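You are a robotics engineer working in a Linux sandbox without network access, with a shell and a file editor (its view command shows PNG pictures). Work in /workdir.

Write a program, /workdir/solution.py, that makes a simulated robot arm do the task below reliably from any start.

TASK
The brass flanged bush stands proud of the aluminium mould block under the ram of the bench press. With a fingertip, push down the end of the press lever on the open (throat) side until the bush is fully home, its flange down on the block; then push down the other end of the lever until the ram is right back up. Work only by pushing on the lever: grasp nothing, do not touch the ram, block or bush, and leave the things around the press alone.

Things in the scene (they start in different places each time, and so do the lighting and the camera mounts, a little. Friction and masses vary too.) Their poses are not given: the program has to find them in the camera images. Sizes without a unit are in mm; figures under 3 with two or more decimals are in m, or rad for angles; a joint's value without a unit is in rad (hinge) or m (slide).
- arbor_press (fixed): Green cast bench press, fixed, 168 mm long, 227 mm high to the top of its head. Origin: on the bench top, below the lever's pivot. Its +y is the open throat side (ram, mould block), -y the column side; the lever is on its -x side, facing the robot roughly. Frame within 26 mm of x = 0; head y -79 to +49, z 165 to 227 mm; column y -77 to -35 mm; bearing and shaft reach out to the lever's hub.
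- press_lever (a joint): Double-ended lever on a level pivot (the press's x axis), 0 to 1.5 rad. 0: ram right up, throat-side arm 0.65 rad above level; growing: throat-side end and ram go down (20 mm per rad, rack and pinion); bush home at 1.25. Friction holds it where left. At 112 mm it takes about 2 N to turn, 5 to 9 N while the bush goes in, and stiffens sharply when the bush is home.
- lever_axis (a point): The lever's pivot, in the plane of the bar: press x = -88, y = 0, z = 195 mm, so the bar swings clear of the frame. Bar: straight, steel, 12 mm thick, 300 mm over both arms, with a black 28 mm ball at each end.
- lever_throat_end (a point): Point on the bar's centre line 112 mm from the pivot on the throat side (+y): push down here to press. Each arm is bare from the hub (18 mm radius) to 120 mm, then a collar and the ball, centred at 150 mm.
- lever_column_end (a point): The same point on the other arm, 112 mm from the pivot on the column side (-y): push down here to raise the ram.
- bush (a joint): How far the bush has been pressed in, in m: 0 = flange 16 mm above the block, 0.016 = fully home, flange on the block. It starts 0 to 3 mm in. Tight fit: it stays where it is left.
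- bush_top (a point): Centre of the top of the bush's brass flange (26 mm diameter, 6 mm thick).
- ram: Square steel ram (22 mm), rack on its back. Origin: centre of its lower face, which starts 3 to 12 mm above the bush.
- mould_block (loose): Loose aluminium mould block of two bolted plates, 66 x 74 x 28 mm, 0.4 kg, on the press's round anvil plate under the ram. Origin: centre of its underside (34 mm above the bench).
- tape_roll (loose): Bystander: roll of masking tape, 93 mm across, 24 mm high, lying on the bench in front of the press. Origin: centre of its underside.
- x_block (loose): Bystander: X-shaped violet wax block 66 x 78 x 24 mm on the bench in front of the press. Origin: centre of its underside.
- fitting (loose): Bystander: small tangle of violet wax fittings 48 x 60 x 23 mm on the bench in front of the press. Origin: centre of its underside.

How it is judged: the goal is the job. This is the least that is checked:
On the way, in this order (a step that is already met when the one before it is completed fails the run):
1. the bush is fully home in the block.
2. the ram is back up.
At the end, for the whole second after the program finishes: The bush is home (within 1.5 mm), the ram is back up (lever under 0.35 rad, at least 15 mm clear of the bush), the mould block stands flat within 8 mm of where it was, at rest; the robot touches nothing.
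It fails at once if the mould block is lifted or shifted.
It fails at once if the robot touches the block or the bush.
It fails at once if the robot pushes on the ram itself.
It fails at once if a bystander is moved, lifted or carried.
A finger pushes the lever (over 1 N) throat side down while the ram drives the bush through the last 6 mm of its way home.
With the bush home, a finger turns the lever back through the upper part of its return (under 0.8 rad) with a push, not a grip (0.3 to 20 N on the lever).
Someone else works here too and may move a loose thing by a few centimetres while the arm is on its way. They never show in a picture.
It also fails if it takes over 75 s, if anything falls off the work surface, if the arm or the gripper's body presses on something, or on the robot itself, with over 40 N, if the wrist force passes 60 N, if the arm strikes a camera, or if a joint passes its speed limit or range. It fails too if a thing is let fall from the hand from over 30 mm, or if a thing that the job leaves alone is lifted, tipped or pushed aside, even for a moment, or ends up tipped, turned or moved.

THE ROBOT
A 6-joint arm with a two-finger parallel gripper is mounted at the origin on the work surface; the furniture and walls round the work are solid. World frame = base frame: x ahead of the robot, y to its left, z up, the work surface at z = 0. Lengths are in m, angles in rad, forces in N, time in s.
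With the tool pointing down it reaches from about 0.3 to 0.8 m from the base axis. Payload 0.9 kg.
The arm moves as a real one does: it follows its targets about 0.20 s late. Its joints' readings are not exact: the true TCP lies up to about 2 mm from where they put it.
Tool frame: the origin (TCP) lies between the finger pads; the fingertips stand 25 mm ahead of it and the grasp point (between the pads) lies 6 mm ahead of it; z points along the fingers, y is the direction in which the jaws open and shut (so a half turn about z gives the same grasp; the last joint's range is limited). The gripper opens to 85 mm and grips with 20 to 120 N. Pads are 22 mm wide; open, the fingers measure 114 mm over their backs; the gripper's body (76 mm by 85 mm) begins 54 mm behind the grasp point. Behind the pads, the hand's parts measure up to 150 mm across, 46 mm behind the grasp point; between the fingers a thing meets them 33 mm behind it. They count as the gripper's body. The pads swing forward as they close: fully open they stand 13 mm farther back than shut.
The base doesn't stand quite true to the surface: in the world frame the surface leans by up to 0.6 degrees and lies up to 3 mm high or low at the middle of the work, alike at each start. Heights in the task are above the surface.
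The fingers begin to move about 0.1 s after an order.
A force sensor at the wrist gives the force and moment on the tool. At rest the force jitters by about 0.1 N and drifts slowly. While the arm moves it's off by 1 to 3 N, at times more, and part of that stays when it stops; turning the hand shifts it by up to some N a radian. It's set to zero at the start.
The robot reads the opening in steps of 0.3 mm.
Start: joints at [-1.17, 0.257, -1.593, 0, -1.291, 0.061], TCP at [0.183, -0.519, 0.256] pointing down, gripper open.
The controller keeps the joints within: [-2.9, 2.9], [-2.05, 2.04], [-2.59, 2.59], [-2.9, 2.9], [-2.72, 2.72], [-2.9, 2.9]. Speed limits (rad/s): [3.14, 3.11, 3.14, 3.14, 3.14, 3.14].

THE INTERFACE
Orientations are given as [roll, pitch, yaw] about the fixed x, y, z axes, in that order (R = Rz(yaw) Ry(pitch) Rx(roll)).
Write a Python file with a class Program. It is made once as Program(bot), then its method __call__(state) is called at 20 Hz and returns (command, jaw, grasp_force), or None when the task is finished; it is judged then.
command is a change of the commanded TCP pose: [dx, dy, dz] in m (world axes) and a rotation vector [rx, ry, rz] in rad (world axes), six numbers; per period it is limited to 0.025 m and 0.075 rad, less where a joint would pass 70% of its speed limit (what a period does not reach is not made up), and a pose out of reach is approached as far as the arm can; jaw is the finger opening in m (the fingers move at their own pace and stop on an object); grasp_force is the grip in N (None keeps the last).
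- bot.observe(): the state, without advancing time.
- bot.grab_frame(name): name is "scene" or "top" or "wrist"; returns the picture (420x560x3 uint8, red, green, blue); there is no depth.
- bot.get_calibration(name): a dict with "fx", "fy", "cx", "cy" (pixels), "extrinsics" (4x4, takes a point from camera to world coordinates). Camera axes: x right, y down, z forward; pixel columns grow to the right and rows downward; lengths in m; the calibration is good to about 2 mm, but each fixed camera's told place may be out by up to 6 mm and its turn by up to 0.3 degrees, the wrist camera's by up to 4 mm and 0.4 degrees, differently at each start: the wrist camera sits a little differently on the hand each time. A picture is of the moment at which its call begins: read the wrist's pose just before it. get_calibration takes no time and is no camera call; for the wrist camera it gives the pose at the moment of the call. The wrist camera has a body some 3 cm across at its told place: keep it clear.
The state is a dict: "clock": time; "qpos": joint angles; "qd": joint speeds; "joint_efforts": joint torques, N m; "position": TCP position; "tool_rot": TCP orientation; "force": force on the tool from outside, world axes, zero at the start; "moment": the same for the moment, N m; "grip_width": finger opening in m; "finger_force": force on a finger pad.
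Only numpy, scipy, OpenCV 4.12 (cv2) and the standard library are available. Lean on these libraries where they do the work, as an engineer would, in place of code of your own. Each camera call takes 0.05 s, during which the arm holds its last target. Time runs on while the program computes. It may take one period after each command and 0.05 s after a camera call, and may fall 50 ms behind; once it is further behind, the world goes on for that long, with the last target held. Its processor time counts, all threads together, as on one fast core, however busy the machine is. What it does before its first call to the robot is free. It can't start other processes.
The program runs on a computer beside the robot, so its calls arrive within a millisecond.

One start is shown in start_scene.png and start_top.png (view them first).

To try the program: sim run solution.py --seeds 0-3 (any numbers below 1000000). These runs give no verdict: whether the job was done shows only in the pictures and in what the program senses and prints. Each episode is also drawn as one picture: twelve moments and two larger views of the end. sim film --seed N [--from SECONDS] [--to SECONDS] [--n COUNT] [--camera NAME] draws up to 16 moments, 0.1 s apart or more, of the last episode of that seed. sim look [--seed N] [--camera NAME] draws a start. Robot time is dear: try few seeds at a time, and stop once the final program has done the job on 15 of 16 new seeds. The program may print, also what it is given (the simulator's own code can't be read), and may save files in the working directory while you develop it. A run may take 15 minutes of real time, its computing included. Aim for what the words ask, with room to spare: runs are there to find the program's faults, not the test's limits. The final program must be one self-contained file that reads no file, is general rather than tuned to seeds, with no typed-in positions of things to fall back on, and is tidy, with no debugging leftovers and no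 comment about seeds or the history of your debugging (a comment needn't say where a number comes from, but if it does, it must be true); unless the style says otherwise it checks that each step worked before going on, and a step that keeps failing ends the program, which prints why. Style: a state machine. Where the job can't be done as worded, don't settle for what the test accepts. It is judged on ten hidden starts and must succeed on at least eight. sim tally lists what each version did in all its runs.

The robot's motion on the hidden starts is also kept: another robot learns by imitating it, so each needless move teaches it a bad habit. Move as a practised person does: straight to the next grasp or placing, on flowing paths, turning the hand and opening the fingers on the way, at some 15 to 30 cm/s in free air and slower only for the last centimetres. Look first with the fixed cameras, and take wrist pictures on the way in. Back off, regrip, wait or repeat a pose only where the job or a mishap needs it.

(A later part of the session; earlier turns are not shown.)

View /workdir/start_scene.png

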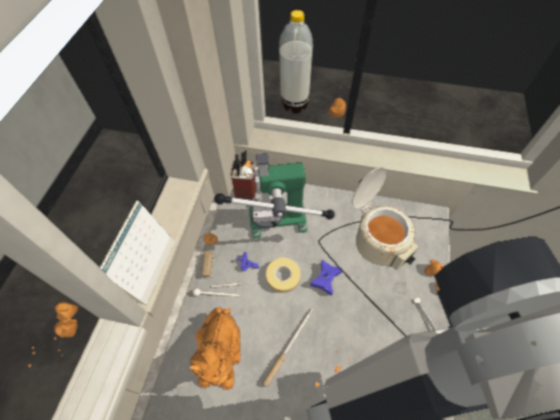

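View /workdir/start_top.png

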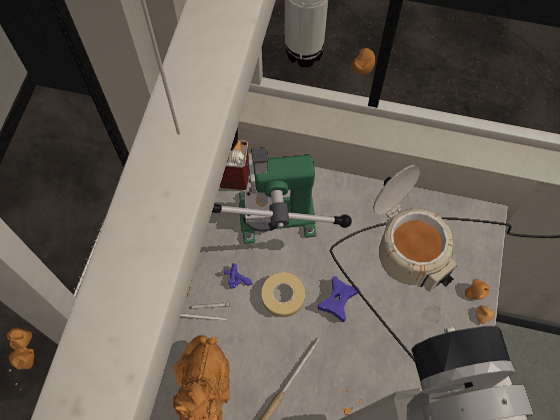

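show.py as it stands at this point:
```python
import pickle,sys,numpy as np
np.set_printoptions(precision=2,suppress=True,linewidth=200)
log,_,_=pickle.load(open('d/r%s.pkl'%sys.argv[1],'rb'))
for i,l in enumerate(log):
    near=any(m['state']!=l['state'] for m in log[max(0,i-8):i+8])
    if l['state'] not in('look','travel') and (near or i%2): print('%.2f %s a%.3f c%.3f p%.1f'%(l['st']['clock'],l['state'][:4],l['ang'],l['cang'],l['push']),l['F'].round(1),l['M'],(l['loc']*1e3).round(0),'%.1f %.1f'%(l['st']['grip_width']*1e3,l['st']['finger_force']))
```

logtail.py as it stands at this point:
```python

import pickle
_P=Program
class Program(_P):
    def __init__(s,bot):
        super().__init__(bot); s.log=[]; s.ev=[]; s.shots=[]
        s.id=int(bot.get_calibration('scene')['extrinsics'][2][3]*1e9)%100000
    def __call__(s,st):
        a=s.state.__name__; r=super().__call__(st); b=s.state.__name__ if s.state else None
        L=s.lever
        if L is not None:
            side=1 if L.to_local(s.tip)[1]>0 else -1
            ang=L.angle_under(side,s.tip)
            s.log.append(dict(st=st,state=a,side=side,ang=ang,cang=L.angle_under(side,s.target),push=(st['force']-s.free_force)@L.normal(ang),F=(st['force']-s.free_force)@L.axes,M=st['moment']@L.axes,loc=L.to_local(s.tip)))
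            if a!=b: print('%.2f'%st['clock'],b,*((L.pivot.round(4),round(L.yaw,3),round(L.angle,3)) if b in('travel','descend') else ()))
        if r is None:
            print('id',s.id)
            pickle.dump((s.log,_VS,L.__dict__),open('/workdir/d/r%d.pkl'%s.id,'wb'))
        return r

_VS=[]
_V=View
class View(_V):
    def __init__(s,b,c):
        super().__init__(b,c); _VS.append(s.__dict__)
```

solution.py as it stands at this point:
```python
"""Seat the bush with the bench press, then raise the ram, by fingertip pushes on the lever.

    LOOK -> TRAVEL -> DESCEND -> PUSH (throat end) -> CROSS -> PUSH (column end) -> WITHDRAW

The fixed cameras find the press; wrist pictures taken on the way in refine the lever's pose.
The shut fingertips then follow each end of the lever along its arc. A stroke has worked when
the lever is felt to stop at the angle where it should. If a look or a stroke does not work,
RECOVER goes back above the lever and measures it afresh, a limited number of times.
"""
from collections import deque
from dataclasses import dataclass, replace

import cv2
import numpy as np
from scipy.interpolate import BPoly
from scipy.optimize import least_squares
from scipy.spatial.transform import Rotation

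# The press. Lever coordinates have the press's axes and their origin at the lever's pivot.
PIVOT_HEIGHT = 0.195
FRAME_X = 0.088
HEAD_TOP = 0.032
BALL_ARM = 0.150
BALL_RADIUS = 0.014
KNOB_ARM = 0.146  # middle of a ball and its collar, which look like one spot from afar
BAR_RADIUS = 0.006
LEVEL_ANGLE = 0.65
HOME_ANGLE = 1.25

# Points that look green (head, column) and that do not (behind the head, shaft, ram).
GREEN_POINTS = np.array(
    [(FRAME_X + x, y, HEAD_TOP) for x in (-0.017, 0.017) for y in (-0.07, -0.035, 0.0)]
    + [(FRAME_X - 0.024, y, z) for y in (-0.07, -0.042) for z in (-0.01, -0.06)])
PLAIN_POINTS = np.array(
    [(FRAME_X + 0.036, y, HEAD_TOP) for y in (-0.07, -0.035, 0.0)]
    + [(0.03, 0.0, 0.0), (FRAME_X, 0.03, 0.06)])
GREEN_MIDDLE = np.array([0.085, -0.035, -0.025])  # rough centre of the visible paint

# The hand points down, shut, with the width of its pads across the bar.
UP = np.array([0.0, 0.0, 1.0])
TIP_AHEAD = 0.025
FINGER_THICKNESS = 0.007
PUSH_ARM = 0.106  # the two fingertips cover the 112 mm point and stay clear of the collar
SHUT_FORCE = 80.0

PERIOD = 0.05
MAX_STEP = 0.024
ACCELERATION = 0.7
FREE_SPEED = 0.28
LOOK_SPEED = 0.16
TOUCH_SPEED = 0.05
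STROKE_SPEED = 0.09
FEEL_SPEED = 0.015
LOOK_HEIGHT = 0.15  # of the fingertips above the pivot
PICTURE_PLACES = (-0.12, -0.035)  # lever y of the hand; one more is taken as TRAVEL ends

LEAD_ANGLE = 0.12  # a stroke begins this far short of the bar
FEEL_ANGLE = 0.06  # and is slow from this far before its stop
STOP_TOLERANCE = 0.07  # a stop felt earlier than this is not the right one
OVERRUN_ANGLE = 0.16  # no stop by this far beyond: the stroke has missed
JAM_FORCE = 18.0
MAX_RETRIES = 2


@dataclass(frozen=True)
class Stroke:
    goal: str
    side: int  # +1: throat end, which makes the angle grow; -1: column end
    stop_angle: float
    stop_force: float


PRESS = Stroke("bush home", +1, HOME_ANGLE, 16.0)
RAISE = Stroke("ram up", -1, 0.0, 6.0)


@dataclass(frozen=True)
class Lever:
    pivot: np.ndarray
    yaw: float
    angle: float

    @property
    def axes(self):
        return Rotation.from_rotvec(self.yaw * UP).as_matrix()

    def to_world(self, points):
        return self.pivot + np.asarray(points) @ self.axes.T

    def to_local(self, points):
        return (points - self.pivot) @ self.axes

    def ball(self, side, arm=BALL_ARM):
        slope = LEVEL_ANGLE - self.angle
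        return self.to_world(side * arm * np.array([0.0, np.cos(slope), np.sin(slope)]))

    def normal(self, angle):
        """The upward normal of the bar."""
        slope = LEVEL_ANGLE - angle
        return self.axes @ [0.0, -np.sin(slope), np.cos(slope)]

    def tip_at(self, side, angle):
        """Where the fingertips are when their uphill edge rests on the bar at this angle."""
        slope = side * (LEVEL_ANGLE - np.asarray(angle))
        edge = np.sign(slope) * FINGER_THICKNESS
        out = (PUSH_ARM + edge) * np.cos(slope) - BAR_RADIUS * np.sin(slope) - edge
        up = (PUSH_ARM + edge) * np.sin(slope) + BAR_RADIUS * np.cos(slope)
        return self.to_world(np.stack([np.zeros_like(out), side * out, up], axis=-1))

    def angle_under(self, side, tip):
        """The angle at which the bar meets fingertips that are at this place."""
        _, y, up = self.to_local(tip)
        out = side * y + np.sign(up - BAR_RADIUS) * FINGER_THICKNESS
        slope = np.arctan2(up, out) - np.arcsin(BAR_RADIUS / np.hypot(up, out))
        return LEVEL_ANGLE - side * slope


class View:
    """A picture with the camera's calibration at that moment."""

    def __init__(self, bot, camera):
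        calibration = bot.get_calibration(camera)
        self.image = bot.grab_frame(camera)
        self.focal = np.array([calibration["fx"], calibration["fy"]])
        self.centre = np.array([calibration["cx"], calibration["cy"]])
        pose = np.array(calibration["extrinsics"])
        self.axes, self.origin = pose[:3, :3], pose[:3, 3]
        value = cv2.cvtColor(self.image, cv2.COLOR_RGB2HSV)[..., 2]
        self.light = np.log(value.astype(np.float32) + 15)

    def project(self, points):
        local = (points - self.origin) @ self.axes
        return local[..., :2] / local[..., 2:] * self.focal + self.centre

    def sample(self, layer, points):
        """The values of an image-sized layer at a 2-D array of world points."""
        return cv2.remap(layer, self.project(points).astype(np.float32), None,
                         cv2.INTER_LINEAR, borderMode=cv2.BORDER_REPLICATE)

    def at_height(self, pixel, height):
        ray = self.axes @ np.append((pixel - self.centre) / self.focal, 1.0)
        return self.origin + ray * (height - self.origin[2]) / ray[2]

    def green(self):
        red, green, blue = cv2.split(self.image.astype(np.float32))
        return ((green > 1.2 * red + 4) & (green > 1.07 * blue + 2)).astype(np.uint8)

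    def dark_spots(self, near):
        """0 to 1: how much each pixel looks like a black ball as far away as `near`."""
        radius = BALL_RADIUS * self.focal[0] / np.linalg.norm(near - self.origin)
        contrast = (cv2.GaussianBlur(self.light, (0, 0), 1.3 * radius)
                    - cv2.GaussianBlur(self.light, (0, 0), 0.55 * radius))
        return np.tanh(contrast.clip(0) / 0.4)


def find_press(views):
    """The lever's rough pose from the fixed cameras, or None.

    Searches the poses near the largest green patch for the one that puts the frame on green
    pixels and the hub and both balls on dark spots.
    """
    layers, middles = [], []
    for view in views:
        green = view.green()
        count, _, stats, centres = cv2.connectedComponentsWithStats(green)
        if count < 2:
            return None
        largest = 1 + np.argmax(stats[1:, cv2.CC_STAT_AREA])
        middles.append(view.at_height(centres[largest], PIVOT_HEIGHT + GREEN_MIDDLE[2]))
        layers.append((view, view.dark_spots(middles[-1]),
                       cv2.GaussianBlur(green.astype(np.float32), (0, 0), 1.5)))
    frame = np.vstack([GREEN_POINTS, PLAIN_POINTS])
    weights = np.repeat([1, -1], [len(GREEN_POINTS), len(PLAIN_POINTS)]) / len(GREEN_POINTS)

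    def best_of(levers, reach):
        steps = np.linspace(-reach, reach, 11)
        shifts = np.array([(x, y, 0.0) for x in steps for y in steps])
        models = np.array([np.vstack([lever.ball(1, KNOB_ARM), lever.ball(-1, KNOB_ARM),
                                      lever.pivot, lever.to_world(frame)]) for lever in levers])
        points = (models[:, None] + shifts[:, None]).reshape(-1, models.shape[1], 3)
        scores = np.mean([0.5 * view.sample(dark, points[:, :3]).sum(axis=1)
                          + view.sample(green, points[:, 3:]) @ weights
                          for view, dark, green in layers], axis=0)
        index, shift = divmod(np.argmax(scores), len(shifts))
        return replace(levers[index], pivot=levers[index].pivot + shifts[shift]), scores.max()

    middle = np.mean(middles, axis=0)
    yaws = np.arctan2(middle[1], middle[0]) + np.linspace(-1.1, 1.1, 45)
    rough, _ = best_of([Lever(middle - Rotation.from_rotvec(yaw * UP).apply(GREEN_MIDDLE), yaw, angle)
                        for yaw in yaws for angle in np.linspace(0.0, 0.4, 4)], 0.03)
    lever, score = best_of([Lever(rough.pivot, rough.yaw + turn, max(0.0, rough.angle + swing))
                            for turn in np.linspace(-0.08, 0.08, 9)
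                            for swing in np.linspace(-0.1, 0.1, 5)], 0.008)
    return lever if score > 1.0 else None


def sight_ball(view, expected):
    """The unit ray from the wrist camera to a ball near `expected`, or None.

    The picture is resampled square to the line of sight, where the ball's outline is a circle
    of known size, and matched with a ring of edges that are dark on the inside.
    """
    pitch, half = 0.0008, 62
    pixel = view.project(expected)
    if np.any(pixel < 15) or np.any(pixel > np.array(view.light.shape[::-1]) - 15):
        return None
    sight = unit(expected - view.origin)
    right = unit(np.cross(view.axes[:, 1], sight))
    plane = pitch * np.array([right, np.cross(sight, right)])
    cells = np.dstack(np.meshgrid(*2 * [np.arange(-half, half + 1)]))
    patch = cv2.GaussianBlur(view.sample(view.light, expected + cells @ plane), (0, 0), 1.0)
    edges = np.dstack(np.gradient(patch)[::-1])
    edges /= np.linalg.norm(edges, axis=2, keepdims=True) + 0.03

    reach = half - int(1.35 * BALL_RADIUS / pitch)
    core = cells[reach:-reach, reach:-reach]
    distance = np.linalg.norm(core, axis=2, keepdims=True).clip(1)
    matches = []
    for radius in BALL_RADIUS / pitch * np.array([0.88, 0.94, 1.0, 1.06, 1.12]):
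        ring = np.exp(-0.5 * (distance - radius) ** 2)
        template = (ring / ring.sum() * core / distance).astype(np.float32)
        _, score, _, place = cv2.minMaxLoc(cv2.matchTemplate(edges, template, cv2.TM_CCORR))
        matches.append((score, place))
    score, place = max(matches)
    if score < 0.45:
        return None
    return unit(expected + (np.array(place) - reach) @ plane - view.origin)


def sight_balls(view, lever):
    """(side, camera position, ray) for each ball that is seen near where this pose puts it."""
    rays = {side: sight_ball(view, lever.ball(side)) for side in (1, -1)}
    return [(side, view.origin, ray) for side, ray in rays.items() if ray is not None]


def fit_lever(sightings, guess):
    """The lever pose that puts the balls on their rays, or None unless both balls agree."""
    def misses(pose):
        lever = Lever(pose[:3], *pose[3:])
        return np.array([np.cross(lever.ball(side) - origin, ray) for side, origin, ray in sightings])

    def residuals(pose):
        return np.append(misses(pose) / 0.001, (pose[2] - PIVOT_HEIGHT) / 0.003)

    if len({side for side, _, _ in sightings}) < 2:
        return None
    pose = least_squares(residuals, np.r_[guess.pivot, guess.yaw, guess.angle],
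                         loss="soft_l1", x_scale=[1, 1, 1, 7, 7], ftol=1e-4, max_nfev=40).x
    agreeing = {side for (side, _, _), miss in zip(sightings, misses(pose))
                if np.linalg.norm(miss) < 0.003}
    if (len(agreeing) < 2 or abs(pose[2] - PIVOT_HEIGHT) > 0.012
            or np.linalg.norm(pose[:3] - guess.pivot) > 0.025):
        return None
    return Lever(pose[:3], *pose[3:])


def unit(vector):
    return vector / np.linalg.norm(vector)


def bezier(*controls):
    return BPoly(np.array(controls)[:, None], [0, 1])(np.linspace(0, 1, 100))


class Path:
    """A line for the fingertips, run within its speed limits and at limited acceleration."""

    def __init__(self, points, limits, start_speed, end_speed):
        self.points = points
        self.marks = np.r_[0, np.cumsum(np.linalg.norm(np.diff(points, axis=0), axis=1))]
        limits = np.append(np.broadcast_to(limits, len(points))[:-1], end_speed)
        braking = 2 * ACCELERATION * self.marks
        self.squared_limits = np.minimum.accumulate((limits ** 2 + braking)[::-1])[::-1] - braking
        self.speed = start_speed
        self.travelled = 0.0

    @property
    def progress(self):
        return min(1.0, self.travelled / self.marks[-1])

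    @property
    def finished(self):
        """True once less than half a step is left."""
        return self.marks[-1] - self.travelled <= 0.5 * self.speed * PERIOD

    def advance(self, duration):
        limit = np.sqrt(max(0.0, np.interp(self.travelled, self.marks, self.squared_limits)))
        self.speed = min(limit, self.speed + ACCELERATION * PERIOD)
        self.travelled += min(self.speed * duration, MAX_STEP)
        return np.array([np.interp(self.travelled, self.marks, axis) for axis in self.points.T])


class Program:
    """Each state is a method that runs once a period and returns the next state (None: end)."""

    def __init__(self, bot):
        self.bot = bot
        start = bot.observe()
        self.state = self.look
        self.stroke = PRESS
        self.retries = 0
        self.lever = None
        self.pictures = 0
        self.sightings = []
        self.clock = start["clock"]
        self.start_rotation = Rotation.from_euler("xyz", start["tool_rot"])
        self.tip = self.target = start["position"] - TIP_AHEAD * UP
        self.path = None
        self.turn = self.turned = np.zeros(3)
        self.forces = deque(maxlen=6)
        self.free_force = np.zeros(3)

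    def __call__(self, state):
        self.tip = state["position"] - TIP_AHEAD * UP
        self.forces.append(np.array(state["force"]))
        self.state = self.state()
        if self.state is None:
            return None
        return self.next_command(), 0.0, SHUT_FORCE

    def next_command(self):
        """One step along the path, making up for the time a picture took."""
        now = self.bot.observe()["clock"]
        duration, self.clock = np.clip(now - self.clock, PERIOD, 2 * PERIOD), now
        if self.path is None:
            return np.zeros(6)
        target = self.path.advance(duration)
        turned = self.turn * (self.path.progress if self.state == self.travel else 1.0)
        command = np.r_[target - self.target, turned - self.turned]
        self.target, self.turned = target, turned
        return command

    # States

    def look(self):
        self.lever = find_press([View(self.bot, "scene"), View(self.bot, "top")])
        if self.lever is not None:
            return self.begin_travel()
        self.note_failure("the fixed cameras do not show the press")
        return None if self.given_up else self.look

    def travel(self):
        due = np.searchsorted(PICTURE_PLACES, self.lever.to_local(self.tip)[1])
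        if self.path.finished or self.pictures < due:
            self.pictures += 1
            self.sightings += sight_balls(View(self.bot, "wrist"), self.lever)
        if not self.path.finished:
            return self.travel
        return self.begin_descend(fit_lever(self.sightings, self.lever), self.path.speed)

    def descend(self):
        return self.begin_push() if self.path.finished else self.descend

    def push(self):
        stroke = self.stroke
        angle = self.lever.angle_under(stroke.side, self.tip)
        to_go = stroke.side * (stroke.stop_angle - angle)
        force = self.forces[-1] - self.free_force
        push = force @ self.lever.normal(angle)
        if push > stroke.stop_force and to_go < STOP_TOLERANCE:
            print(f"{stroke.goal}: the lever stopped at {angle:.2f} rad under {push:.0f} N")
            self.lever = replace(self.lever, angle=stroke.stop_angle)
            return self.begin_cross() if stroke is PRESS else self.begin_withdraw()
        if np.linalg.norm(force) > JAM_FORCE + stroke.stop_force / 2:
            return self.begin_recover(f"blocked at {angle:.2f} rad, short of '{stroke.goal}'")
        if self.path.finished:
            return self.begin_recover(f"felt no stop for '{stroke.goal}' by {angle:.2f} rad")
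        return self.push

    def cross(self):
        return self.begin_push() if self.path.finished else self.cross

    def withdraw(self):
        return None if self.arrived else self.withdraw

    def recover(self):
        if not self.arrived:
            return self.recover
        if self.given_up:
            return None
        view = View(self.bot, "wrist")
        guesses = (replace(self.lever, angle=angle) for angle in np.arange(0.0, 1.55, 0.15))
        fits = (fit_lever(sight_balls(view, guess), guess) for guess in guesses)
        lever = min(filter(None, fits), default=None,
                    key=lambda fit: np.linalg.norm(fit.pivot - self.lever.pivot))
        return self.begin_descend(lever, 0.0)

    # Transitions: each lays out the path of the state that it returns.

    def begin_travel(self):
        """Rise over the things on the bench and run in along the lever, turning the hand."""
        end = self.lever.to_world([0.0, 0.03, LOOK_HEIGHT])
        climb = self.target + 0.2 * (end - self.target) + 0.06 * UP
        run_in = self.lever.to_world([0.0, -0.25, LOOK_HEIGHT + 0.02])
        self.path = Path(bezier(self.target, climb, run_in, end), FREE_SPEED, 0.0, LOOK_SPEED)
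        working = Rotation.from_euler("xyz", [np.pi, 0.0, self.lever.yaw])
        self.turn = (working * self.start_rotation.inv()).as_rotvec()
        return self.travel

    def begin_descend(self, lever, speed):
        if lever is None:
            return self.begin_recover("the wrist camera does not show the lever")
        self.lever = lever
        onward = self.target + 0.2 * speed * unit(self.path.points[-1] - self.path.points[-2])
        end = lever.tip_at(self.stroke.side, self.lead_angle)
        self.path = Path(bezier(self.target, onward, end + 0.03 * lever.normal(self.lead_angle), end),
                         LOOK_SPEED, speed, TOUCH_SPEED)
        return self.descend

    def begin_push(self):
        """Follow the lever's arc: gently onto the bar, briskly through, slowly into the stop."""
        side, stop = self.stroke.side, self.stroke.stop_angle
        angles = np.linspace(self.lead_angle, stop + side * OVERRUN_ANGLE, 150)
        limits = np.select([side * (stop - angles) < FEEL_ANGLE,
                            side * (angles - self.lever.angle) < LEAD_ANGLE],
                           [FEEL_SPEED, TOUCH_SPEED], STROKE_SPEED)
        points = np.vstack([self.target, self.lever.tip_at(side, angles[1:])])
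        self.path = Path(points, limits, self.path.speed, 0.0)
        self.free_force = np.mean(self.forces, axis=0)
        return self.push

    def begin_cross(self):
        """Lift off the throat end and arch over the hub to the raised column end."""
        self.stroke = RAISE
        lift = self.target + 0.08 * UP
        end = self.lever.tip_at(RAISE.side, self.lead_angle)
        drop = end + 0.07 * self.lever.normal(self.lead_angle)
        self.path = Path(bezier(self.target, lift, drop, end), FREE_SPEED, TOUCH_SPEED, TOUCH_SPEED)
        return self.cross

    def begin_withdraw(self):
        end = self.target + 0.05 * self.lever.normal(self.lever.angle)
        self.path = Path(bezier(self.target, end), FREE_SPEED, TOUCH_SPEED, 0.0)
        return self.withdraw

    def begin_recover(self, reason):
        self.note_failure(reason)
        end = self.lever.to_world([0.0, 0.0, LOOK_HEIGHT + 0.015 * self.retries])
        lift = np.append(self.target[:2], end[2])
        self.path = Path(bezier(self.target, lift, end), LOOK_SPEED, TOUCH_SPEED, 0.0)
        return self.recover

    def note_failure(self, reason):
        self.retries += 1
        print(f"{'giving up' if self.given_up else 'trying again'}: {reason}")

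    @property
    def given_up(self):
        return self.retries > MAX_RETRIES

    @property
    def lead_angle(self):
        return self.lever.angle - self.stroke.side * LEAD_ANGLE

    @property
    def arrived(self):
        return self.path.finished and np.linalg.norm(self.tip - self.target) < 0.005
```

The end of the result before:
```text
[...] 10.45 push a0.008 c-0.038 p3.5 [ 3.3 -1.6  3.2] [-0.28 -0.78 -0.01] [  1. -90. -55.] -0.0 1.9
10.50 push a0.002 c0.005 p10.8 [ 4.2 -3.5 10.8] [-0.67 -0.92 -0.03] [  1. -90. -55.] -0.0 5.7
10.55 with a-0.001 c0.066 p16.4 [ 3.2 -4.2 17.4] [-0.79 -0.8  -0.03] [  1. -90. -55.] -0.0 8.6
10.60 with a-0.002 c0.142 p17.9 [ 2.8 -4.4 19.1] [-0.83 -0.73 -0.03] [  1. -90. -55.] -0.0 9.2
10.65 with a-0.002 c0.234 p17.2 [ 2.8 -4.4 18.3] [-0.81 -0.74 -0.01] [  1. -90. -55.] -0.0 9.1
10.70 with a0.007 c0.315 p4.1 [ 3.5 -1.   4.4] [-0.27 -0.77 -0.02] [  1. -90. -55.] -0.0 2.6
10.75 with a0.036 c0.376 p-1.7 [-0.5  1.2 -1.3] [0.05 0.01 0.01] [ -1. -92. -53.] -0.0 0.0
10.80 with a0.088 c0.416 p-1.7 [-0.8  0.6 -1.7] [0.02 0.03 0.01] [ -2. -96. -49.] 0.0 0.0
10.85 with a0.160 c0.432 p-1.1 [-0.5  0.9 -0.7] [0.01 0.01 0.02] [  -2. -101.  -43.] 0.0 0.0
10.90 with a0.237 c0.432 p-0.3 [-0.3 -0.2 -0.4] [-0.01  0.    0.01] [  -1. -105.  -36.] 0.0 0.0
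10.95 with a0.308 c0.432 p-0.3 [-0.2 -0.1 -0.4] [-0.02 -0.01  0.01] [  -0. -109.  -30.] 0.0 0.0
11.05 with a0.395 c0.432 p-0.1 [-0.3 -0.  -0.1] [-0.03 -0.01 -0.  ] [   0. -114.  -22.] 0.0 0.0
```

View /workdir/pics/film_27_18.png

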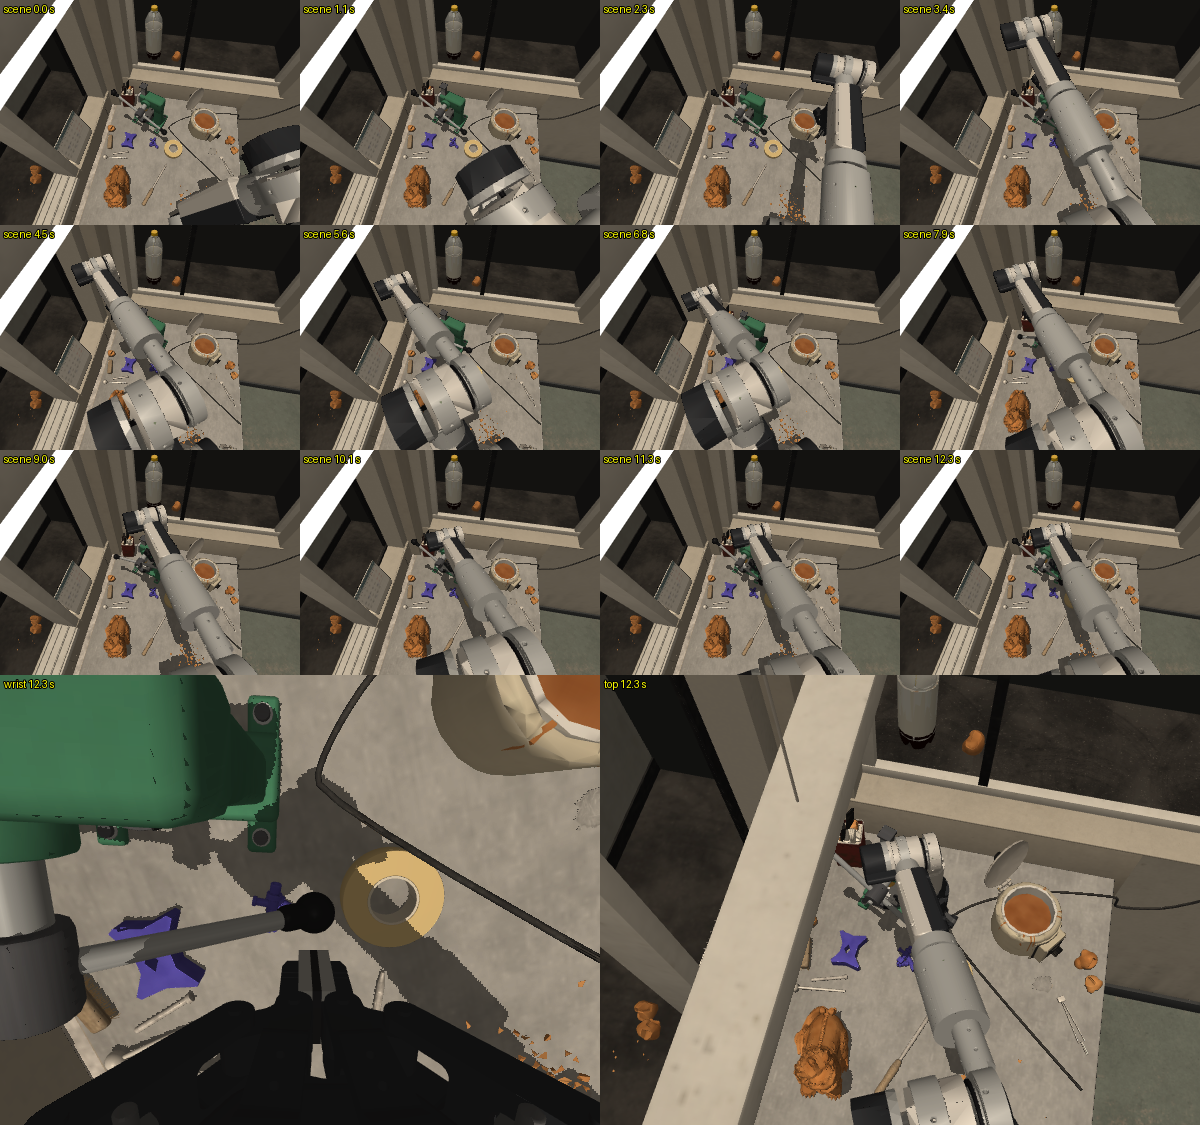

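```bash
cd /workdir; sim film --seed 18 --from 4.4 --to 10.6 --n 12 --camera wrist | tee d/last; cp $(grep -o '/workdir/pics/[^ ]*png' d/last | tail -1) d/o.png
```

View /workdir/d/o.png

```text
picture: /workdir/pics/part_0_18.png
```

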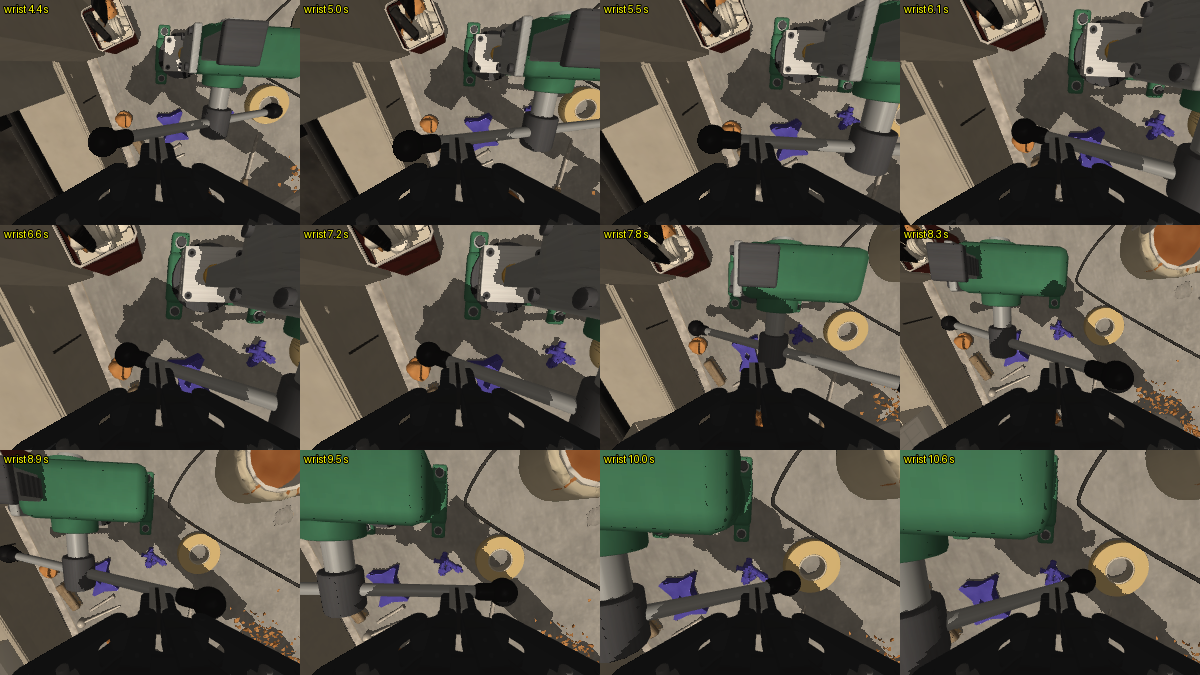

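```bash
cd /workdir; python3 - <<'E'
s=open('solution.py').read()
def rep(a,b):
    global s
    assert s.count(a)==1,a
    s=s.replace(a,b)
rep("FINGER_THICKNESS = 0.007\n","FINGER_THICKNESS = 0.007\nPAD_WIDTH = 0.022\n")
rep("FEEL_SPEED = 0.015\n","EASING = 0.45  # m/s of stroke speed for each rad still to go\n")
rep("FEEL_ANGLE = 0.06  # and is slow from this far before its stop","FEEL_ANGLE = 0.025  # and eases off towards this far before its stop")
rep("JAM_FORCE = 18.0\n","")
rep("""    stop_force: float
""","""    feel_speed: float
    stop_rise: float  # rise above the running force that marks the stop
    jam_force: float
""")
rep("HOME_ANGLE, 16.0)","HOME_ANGLE, feel_speed=0.012, stop_rise=6.0, jam_force=28.0)")
rep("0.0, 6.0)","0.0, feel_speed=0.006, stop_rise=2.5, jam_force=14.0)")
rep("""    patch = cv2.GaussianBlur(view.sample(view.light, expected + cells @ plane), (0, 0), 1.0)
    edges = np.dstack(np.gradient(patch)[::-1])
    edges /= np.linalg.norm(edges, axis=2, keepdims=True) + 0.03
""","""    edges = edge_directions(view.sample(view.light, expected + cells @ plane))
""")
rep("def sight_ball(view, expected):",'''def edge_directions(patch):
    """At each pixel an (x, y) vector from dark to light, of length near 1 on a clear edge."""
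    gradient = np.dstack(np.gradient(cv2.GaussianBlur(patch, (0, 0), 1.0))[::-1])
    return gradient / (np.linalg.norm(gradient, axis=2, keepdims=True) + 0.03)


def mount_error(views, tip, hand):
    """How far the wrist camera is from its told place, judged by where it sees the fingertips.

    `tip` and `hand` are the pose for the last view. Zero if the fingertips do not stand out.
    """
    view, reach = views[-1], 16
    corners = tip + hand.apply([(PAD_WIDTH / 2, side * FINGER_THICKNESS, 0.0) for side in (-1, 1)])
    (left, row), (right, _) = sorted(np.round(view.project(corners) + 0.5).astype(int).tolist())
    outline = np.ones((12, right - left + 8), np.float32)
    outline[4:, 4:-4] = 0
    template = edge_directions(outline)
    brightest = np.max([each.light[row - 4 - reach:row + 8 + reach, left - 4 - reach:right + 4 + reach]
                        for each in views], axis=0)
    matches = cv2.matchTemplate(edge_directions(brightest), template, cv2.TM_CCORR_NORMED)
    _, score, _, place = cv2.minMaxLoc(matches)
    if score < 0.6:
        return np.zeros(3)
    depth = (corners[0] - view.origin) @ view.axes[:, 2]
    return view.axes[:, :2] @ ((reach - np.array(place)) / view.focal * depth)


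def sight_ball(view, expected):''')
rep("        self.pictures = 0\n        self.sightings = []\n","        self.views = []\n        self.sightings = []\n        self.camera_shift = np.zeros(3)\n")
rep("""self.pictures < due:
            self.pictures += 1
            self.sightings += sight_balls(View(self.bot, "wrist"), self.lever)""","""len(self.views) < due:
            self.sightings += sight_balls(self.take_wrist_picture(), self.lever)""")
rep("fit_lever(self.sightings, self.lever), self.path.speed)","lever, self.path.speed)")
rep("        return self.begin_descend(lever, self.path.speed)","        lever = fit_lever(self.sightings, self.camera_shift, self.lever)\n        return self.begin_descend(lever, self.path.speed)")
rep('view = View(self.bot, "wrist")','view = self.take_wrist_picture()')
rep("sight_balls(view, guess), guess)","sight_balls(view, guess), self.camera_shift, guess)")
rep("def fit_lever(sightings, guess):","def fit_lever(sightings, camera_shift, guess):")
rep("lever.ball(side) - origin, ray) for side","lever.ball(side) - origin - camera_shift, ray)\n                         for side")
rep("    # States\n",'''    def take_wrist_picture(self):
        now = self.bot.observe()
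        self.views.append(View(self.bot, "wrist"))
        hand = Rotation.from_euler("xyz", now["tool_rot"])
        self.camera_shift = mount_error(self.views, now["position"] + hand.apply(TIP_AHEAD * UP), hand)
        return self.views[-1]

    # States
''')
rep("""        if push > stroke.stop_force and to_go < STOP_TOLERANCE:
""","""        if to_go > STOP_TOLERANCE or not self.running_pushes:
            self.running_pushes.append(push)
        elif push > np.median(self.running_pushes) + stroke.stop_rise:
""")
rep("JAM_FORCE + stroke.stop_force / 2","stroke.jam_force")
rep("        self.free_force = np.zeros(3)\n","        self.free_force = np.zeros(3)\n        self.running_pushes = deque(maxlen=7)\n")
rep("        return self.push\n\n    def begin_cross","        self.running_pushes.clear()\n        return self.push\n\n    def begin_cross")
rep("""        limits = np.select([side * (stop - angles) < FEEL_ANGLE,
                            side * (angles - self.lever.angle) < LEAD_ANGLE],
                           [FEEL_SPEED, TOUCH_SPEED], STROKE_SPEED)
""","""        touching_down = side * (angles - self.lever.angle) < LEAD_ANGLE
        limits = np.clip(EASING * (side * (stop - angles) - FEEL_ANGLE), self.stroke.feel_speed,
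                         np.where(touching_down, TOUCH_SPEED, STROKE_SPEED))
""")
rep("""        lift = self.target + 0.08 * UP
""","""        release = self.target + 0.025 * self.lever.normal(self.lever.angle)
        lift = self.target + 0.1 * UP
""")
rep("end + 0.07 * self","end + 0.055 * self")
rep("Path(bezier(self.target, lift, drop, end), FREE_SPEED,","Path(bezier(self.target, release, lift, drop, end),\n                         FREE_SPEED,")
open('solution.py','w').write(s)
s=open('logtail.py').read()
rep("            print('id',s.id)\n","""            print('id',s.id,'shift',(s.camera_shift@L.axes*1e3).round(1),'seen',[(q[0],round(1e3*float(np.linalg.norm(np.cross(s.L0.ball(q[0])-q[1]-s.camera_shift,q[2]))),1)) for q in s.sightings],'peaks',[round(max([0]+[float(np.linalg.norm(l['F'])) for l in s.log if l['side']==k]),1) for k in(1,-1)])\n""")
rep("            if a!=b:","            if b in('travel','descend'): s.L0=L\n            if a!=b and b in('travel','descend','recover',None):")
open('logtail.py','w').write(s)
E
cat solution.py logtail.py > dev.py; rm d/r*.pkl; sim run dev.py --seeds 17-20
cat > t5.py <<'E'
import solution
from solution import *
import pickle,glob
tiles=[]
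om=cv2.minMaxLoc
for f in sorted(glob.glob('d/r*.pkl')):
    log,vs,L=pickle.load(open(f,'rb')); V=[]
    for d in vs[2:5]:
        v=View.__new__(View); v.__dict__=d; V.append(v)
    _,out,_=pickle.load(open(glob.glob('d/f*.pkl')[0],'rb')); st,c,_=out[4]; E=np.array(c['extrinsics']); H=Rotation.from_euler('xyz',st['tool_rot'])
    M=v.axes@E[:3,:3].T; tip=v.origin+M@(st['position']+H.apply([0,0,.025])-E[:3,3]); hand=Rotation.from_matrix(M)*H
    cv2.minMaxLoc=lambda m:(print(f,om(m)[1::2]),om(m))[1]
    sh=mount_error(V,tip,hand)
    t=cv2.resize(v.image[215:285,243:323,::-1],None,fx=4,fy=4)
    for y in(-.007,.007):
        p=(v.project(tip+hand.apply([.011,y,0])-sh)-[243,215])*4+1.5; cv2.circle(t,(int(p[0]),int(p[1])),3,(0,0,255),-1)
    tiles.append(t)
while len(tiles)%4: tiles.append(t*0)
cv2.imwrite('d/o.png',np.vstack([np.hstack(tiles[i:i+4]) for i in range(0,len(tiles),4)]))
E
python3 t5.py
```

View /workdir/d/o.png

```text
seed 17: ran (13.15 s)
  peaks (forces smoothed over 0.04 s; joint_speed as a share of its limit): {'wrist_N': 16.8, 'joint_speed': 0.21}
  printed:
    0.00 travel [0.4622 0.1754 0.195 ] 0.281 0.217
    3.25 descend [0.469  0.1714 0.1973] 0.288 0.234
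    bush home: the lever stopped at 1.30 rad under 15 N
    ram up: the lever stopped at 0.00 rad under 6 N
    11.85 None
    id 47197 shift [ 0.5  0.9 -0.1] seen [(-1, 1.2), (1, 0.5), (-1, 0.0), (1, 0.1), (-1, 0.5)] peaks [17.1, 7.8]
seed 18: ran (13.2 s, 0.05 s of it while the program computed)
  peaks (forces smoothed over 0.04 s; joint_speed as a share of its limit): {'wrist_N': 21.41, 'joint_speed': 0.25}
  printed:
    0.00 travel [0.4633 0.2648 0.195 ] -0.295 0.05
    3.55 descend [0.4715 0.271  0.1954] -0.337 0.156
    bush home: the lever stopped at 1.29 rad under 15 N
    ram up: the lever stopped at 0.01 rad under 6 N
    11.90 None
    id 46281 shift [ 4.6  2.  -1.4] seen [(-1, 0.4), (1, 0.2), (-1, 0.6), (1, 0.1), (-1, 0.3)] peaks [21.8, 10.6]
seed 19: ran (13.15 s)
  peaks (forces smoothed over 0.04 s; joint_speed as a share of its limit): {'wrist_N': 20.41, 'joint_speed': 0.26}
  printed:
    0.00 travel [0.4594 0.2878 0.195 ] -0.288 0.0
    3.55 descend [0.4731 0.2905 0.1945] -0.357 0.084
    bush home: the lever stopped at 1.28 rad under 15 N
    ram up: the lever stopped at 0.02 rad under 7 N
    11.85 None
    id 85485 shift [ 2.3 -0.9 -0.7] seen [(-1, 1.2), (1, 0.3), (-1, 0.3), (1, 0.1), (-1, 0.8)] peaks [21.0, 11.4]
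seed 20: ran (13.05 s)
  peaks (forces smoothed over 0.04 s; joint_speed as a share of its limit): {'wrist_N': 17.66, 'joint_speed': 0.23}
  printed:
    0.00 travel [0.4549 0.2164 0.195 ] -0.028 0.317
    3.25 descend [0.4581 0.2182 0.1964] 0.023 0.242
    bush home: the lever stopped at 1.30 rad under 15 N
    ram up: the lever stopped at 0.01 rad under 6 N
    11.75 None
    id 50274 shift [ 2.   1.2 -0.5] seen [(-1, 0.4), (1, 0.3), (-1, 0.3)] peaks [17.5, 8.3]
seed 17 drawn, picture: /workdir/pics/film_31_17.png
seed 18 drawn, picture: /workdir/pics/film_31_18.png
seed 19 drawn, picture: /workdir/pics/film_31_19.png
seed 20 drawn, picture: /workdir/pics/film_31_20.png
4 run
d/r46281.pkl (0.8588536381721497, (20, 26))
d/r47197.pkl (0.7610198855400085, (18, 17))
d/r50274.pkl (0.8615749478340149, (19, 20))
d/r85485.pkl (0.8245596885681152, (14, 21))
```

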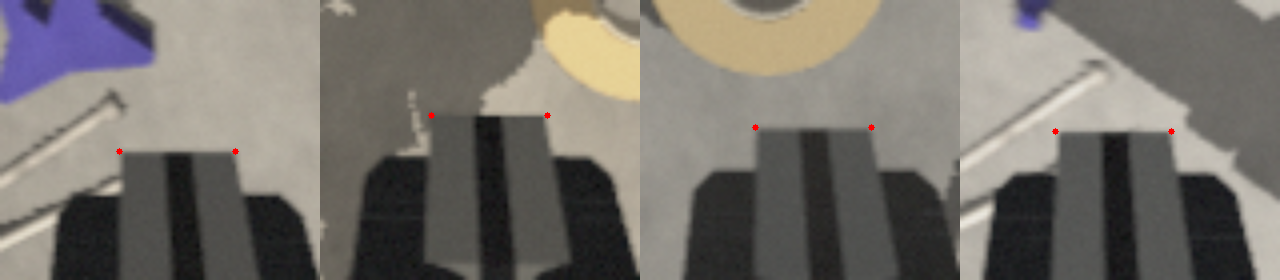

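```bash
cd /workdir; cat > t6.py <<'E'
from solution import *
import pickle,glob,sys
om=cv2.minMaxLoc; sc=[]
cv2.minMaxLoc=lambda m:(sc.append(om(m)[1]),om(m))[1]
rows=[]
for f in sorted(glob.glob('d/r*.pkl')):
    log,vs,L=pickle.load(open(f,'rb')); V=[]
    for d in vs:
        v=View.__new__(View); v.__dict__=d; V.append(v)
    g=find_press(V[:2]); o=[]
    for v in V[2:]:
        o.append('| y%.0f'%(1e3*g.to_local(v.origin)[1]))
        for s in(1,-1):
            sc.clear(); sight_ball(v,g.ball(s)); o.append('%.2f/%d'%(max(sc),np.argmax(sc)) if sc else '-')
    print(f,*o)
    if any(a in f for a in sys.argv[1:]): rows.append(np.hstack([V[min(i,len(V)-1)].image[...,::-1] for i in (2,3,4)]))
if rows: cv2.imwrite('d/o.png',np.vstack(rows))
E
python3 t6.py 50274; python3 show.py 85485 | awk '$1>6.2'
```

View /workdir/d/o.png

```text
d/r46281.pkl | y-115 - 0.74/2 | y-29 0.74/1 0.74/2 | y-1 0.75/1 0.78/2
d/r47197.pkl | y-133 - 0.72/2 | y-32 0.72/2 0.74/2 | y-3 0.77/2 0.74/2
d/r50274.pkl | y-129 - 0.65/1 | y-28 0.73/3 0.70/1
d/r85485.pkl | y-121 - 0.76/1 | y-35 0.75/1 0.79/1 | y-6 0.75/1 0.79/1
6.30 push a1.147 c1.227 p8.5 [ 5.5 -0.4  9.9] [-0.03 -0.99  0.03] [  1.  98. -42.] -0.0 4.2
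6.40 push a1.163 c1.239 p8.8 [ 5.9 -0.3 10.2] [-0.01 -0.98  0.03] [  1.  97. -44.] -0.0 4.2
6.50 push a1.177 c1.251 p8.9 [ 5.8  0.3 10.1] [ 0.01 -0.98  0.03] [  1.  97. -45.] -0.0 4.2
6.60 push a1.190 c1.263 p8.9 [ 5.4  0.3 10.2] [ 0.04 -0.98  0.02] [  1.  96. -46.] -0.0 4.2
6.70 push a1.203 c1.275 p8.8 [5.8 0.6 9.9] [ 0.06 -0.98  0.03] [  1.  95. -48.] -0.0 4.2
6.80 push a1.216 c1.288 p8.8 [ 5.7  0.4 10.2] [ 0.09 -0.99  0.03] [  1.  95. -49.] -0.0 4.2
6.90 push a1.229 c1.300 p8.8 [ 5.6  0.7 10. ] [ 0.11 -0.99  0.02] [  1.  94. -50.] -0.0 4.2
7.00 push a1.242 c1.312 p8.7 [ 6.   0.6 10. ] [ 0.13 -1.    0.03] [  1.  94. -51.] -0.0 4.2
7.05 push a1.249 c1.318 p8.7 [5.9 0.9 9.9] [ 0.14 -1.    0.03] [  1.  93. -52.] -0.0 4.2
7.10 push a1.255 c1.324 p9.0 [ 5.6  0.9 10.3] [ 0.14 -1.    0.03] [  1.  93. -52.] -0.0 4.2
7.15 push a1.262 c1.330 p9.1 [ 5.7  0.9 10.4] [ 0.15 -1.01  0.03] [  1.  93. -53.] -0.0 4.2
7.20 push a1.268 c1.336 p10.6 [ 5.4  1.  12.3] [ 0.15 -0.98  0.03] [  1.  92. -53.] -0.0 5.1
7.25 push a1.272 c1.342 p12.0 [ 5.2  0.8 14.3] [ 0.15 -0.88  0.03] [  1.  92. -54.] -0.0 5.9
7.30 push a1.275 c1.348 p13.4 [ 4.7  0.7 16.1] [ 0.12 -0.8   0.02] [  1.  92. -54.] -0.0 6.7
7.35 push a1.280 c1.306 p15.2 [ 4.3  0.6 18.4] [ 0.09 -0.72  0.02] [  1.  92. -54.] -0.0 7.5
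7.40 cros a1.283 c1.249 p16.7 [ 4.1  0.5 20.3] [ 0.07 -0.65  0.02] [  1.  92. -55.] -0.0 8.3
7.45 cros a1.285 c1.178 p17.0 [ 3.9  0.7 20.6] [ 0.1  -0.61  0.02] [  1.  92. -55.] -0.0 8.3
7.50 cros a1.285 c1.091 p16.9 [ 3.9  0.7 20.5] [ 0.1  -0.62  0.02] [  1.  92. -55.] -0.0 8.3
7.55 cros a1.280 c0.986 p10.2 [4.8 3.9 9.8] [ 0.78 -0.8   0.02] [  1.  92. -54.] -0.0 5.2
7.60 cros a1.268 c0.854 p2.5 [1.8 3.8 0.3] [ 0.61 -0.17  0.  ] [  0.  91. -52.] -0.0 1.0
7.65 cros a1.254 c0.694 p-1.4 [ 0.7 -1.  -1. ] [-0.02  0.01  0.01] [ -1.  89. -49.] -0.0 0.0
7.70 cros a1.204 c0.534 p-1.0 [-0.   0.2 -1.2] [ 0.02  0.01 -0.  ] [ -2.  87. -42.] 0.0 0.0
7.75 cros a1.115 c0.362 p-1.0 [ 0.3 -0.2 -1. ] [ 0.05 -0.01 -0.  ] [ -2.  85. -33.] 0.0 0.0
7.80 cros a1.005 c0.170 p-0.6 [ 0.1 -0.3 -0.5] [ 0.05 -0.    0.  ] [ -2.  82. -21.] 0.0 0.0
7.90 cros a0.694 c-0.250 p0.1 [ 0.2 -0.7  0.1] [ 0.04 -0.01 -0.  ] [-1. 72.  3.] 0.0 0.0
8.00 cros a0.350 c-0.654 p0.5 [ 0.8 -0.5  0.3] [ 0.03  0.   -0.  ] [-0. 58. 26.] 0.0 0.0
8.10 cros a-0.050 c-0.991 p1.6 [ 1.3 -0.9  1.3] [ 0.02 -0.   -0.  ] [ 0. 38. 46.] 0.0 0.0
8.15 cros a-0.264 c-1.136 p0.9 [ 1.  -0.2  1.3] [0.02 0.   0.01] [ 0. 28. 55.] 0.0 0.0
8.20 cros a-0.474 c-1.260 p0.4 [ 0.6 -0.1  0.9] [0.02 0.   0.01] [ 0. 17. 63.] 0.0 0.0
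8.25 cros a-0.671 c-1.364 p-0.0 [0.3 0.2 0.8] [0.01 0.01 0.  ] [ 1.  5. 70.] 0.0 0.0
8.30 cros a1.957 c1.476 p0.3 [ 0.1 -0.2  1.9] [0. 0. 0.] [ 1. -7. 77.] 0.0 0.0
8.35 cros a1.832 c1.415 p0.1 [ 0.  -0.4  1.3] [-0.01  0.    0.  ] [  1. -20.  81.] 0.0 0.0
8.40 cros a1.725 c1.372 p0.6 [ 0.3 -0.   1.3] [-0.03 -0.   -0.  ] [  1. -32.  84.] 0.0 0.0
8.45 cros a1.633 c1.350 p0.2 [0.7 0.  0.3] [-0.04 -0.01 -0.  ] [  1. -43.  86.] 0.0 0.0
8.50 push a1.551 c1.328 p-1.2 [ 0.4 -1.  -0.8] [-0.07  0.02  0.  ] [  0. -53.  85.] 0.0 0.0
8.55 push a1.488 c1.306 p-0.9 [ 0.1 -0.9 -0.4] [-0.05 -0.   -0.01] [  0. -60.  84.] 0.0 0.0
8.60 push a1.438 c1.284 p-1.3 [-0.1 -0.9 -1. ] [-0.03  0.    0.  ] [  0. -66.  82.] 0.0 0.0
8.65 push a1.398 c1.262 p-0.7 [-0.1 -0.1 -0.9] [-0.02  0.    0.01] [  0. -70.  79.] 0.0 0.0
8.70 push a1.364 c1.239 p-1.2 [-0.3 -0.8 -0.9] [-0.02 -0.    0.01] [ -0. -73.  77.] 0.0 0.0
8.75 push a1.334 c1.217 p-1.2 [-0.  -0.9 -0.8] [-0.01  0.01  0.01] [ -0. -76.  75.] 0.0 0.0
8.80 push a1.307 c1.195 p-1.0 [ 0.  -0.5 -0.9] [ 0.   -0.01  0.01] [ -0. -78.  73.] 0.0 0.0
8.85 push a1.282 c1.173 p-1.1 [ 0.1 -0.2 -1.2] [-0.01  0.   -0.  ] [  0. -80.  71.] 0.0 0.0
8.90 push a1.260 c1.151 p2.1 [-0.2  1.8  1.4] [ 0.39  0.04 -0.  ] [  0. -82.  69.] -0.0 1.6
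9.00 push a1.222 c1.097 p2.6 [-1.   2.4  1.5] [ 0.52  0.17 -0.01] [  0. -84.  66.] -0.0 1.8
9.10 push a1.177 c1.018 p2.3 [-0.5  2.9  1. ] [0.65 0.13 0.  ] [  0. -87.  62.] -0.0 1.8
9.20 push a1.119 c0.938 p3.1 [-0.9  3.3  1.8] [0.7 0.1 0. ] [  0. -91.  56.] -0.0 1.8
9.30 push a1.048 c0.859 p2.3 [-0.8  3.8  0.9] [ 0.78  0.05 -0.  ] [  0. -94.  49.] -0.0 1.8
9.40 push a0.971 c0.779 p2.5 [0.3 4.6 1.1] [ 0.89  0.02 -0.01] [  0. -98.  41.] -0.0 1.8
9.50 push a0.899 c0.700 p2.7 [0.3 4.7 1.6] [ 0.83 -0.05 -0.  ] [   0. -101.   34.] -0.0 1.8
9.60 push a0.832 c0.616 p2.2 [-0.2  4.4  1.4] [ 0.8   0.03 -0.  ] [   0. -103.   26.] -0.0 1.8
9.70 push a0.752 c0.525 p3.5 [0.7 4.1 3.1] [ 0.68 -0.09 -0.  ] [   0. -105.   17.] -0.0 1.9
9.80 push a0.665 c0.434 p3.8 [1.2 1.7 3.8] [ 0.48 -0.22  0.  ] [   0. -105.    8.] -0.0 2.0
9.90 push a0.570 c0.344 p3.3 [1.8 2.2 3.5] [ 0.5  -0.28 -0.  ] [   0. -106.   -2.] 0.0 2.1
10.00 push a0.477 c0.253 p2.5 [-0.9  3.4  3.1] [ 0.68  0.1  -0.  ] [   1. -105.  -11.] 0.0 2.0
10.10 push a0.385 c0.166 p4.0 [-1.6  2.3  4.7] [0.56 0.21 0.  ] [   1. -105.  -20.] 0.0 2.0
10.20 push a0.295 c0.109 p3.5 [-0.8  1.8  4.4] [ 0.46  0.09 -0.  ] [   1. -103.  -29.] 0.0 2.0
10.30 push a0.212 c0.075 p3.4 [-0.1  1.1  4.2] [ 0.38 -0.02 -0.  ] [   1. -100.  -37.] 0.0 1.9
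10.40 push a0.148 c0.055 p2.6 [0.8 0.9 3.5] [ 0.32 -0.09 -0.01] [  1. -98. -43.] 0.0 1.8
10.50 push a0.105 c0.043 p2.9 [1.2 0.4 3.6] [ 0.2  -0.22 -0.01] [  1. -95. -47.] 0.0 1.8
10.60 push a0.078 c0.035 p2.8 [ 1.7 -0.2  3.2] [ 0.04 -0.39 -0.  ] [  1. -94. -49.] -0.0 1.8
10.70 push a0.061 c0.029 p2.8 [ 2.5 -0.9  2.7] [-0.1  -0.53 -0.01] [  1. -93. -50.] -0.0 1.8
10.80 push a0.049 c0.023 p2.8 [ 3.1 -1.2  2.6] [-0.18 -0.66 -0.01] [  1. -92. -51.] -0.0 1.8
10.90 push a0.041 c0.017 p2.7 [ 3.8 -1.4  2.4] [-0.22 -0.75 -0.02] [  1. -92. -52.] -0.0 1.8
11.00 push a0.033 c0.011 p2.9 [ 4.2 -1.6  2.4] [-0.24 -0.85 -0.01] [  0. -92. -53.] -0.0 1.8
11.05 push a0.030 c0.008 p3.0 [ 4.4 -1.6  2.6] [-0.23 -0.85 -0.02] [  0. -91. -53.] -0.0 1.9
11.10 push a0.027 c0.005 p3.1 [ 4.3 -1.6  2.7] [-0.22 -0.84 -0.01] [  0. -91. -53.] -0.0 1.9
11.15 push a0.023 c0.002 p3.0 [ 4.4 -1.6  2.6] [-0.21 -0.84 -0.01] [  0. -91. -53.] -0.0 1.8
11.20 push a0.020 c-0.001 p3.0 [ 4.2 -1.4  2.7] [-0.2  -0.81 -0.02] [  0. -91. -54.] -0.0 1.8
11.25 push a0.017 c-0.004 p5.1 [ 5.1 -2.2  4.7] [-0.35 -0.97 -0.03] [  0. -91. -54.] -0.0 2.9
11.30 push a0.015 c0.038 p7.4 [ 5.7 -2.9  7. ] [-0.48 -1.07 -0.01] [  0. -91. -54.] -0.0 4.1
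11.35 with a0.014 c0.098 p9.2 [ 5.7 -3.4  8.9] [-0.57 -1.09 -0.02] [  0. -91. -54.] -0.0 5.1
11.40 with a0.014 c0.175 p9.5 [ 5.9 -3.5  9.2] [-0.58 -1.08 -0.03] [  0. -91. -54.] -0.0 5.2
11.45 with a0.014 c0.265 p8.7 [ 5.7 -3.6  8.1] [-0.58 -1.08 -0.02] [  0. -91. -54.] -0.0 4.9
11.50 with a0.026 c0.345 p-1.4 [ 0.4  0.7 -1.3] [ 0.07 -0.05  0.01] [ -0. -91. -53.] -0.0 0.1
11.55 with a0.061 c0.404 p-1.7 [ 0.1  0.2 -1.9] [0.03 0.01 0.01] [ -1. -94. -51.] -0.0 0.0
11.60 with a0.121 c0.444 p-1.2 [-0.5  0.4 -1.1] [0.02 0.02 0.01] [ -2. -98. -46.] 0.0 0.0
11.65 with a0.196 c0.458 p-1.2 [ 0.1  0.6 -1. ] [ 0.   -0.01  0.01] [  -2. -102.  -40.] 0.0 0.0
11.70 with a0.274 c0.458 p-0.9 [-0.6 -0.5 -1.2] [-0.   -0.01 -0.  ] [  -1. -107.  -33.] 0.0 0.0
11.80 with a0.394 c0.458 p-0.0 [ 0.7 -0.6 -0.2] [-0.02 -0.01  0.01] [   0. -114.  -22.] 0.0 0.0
```

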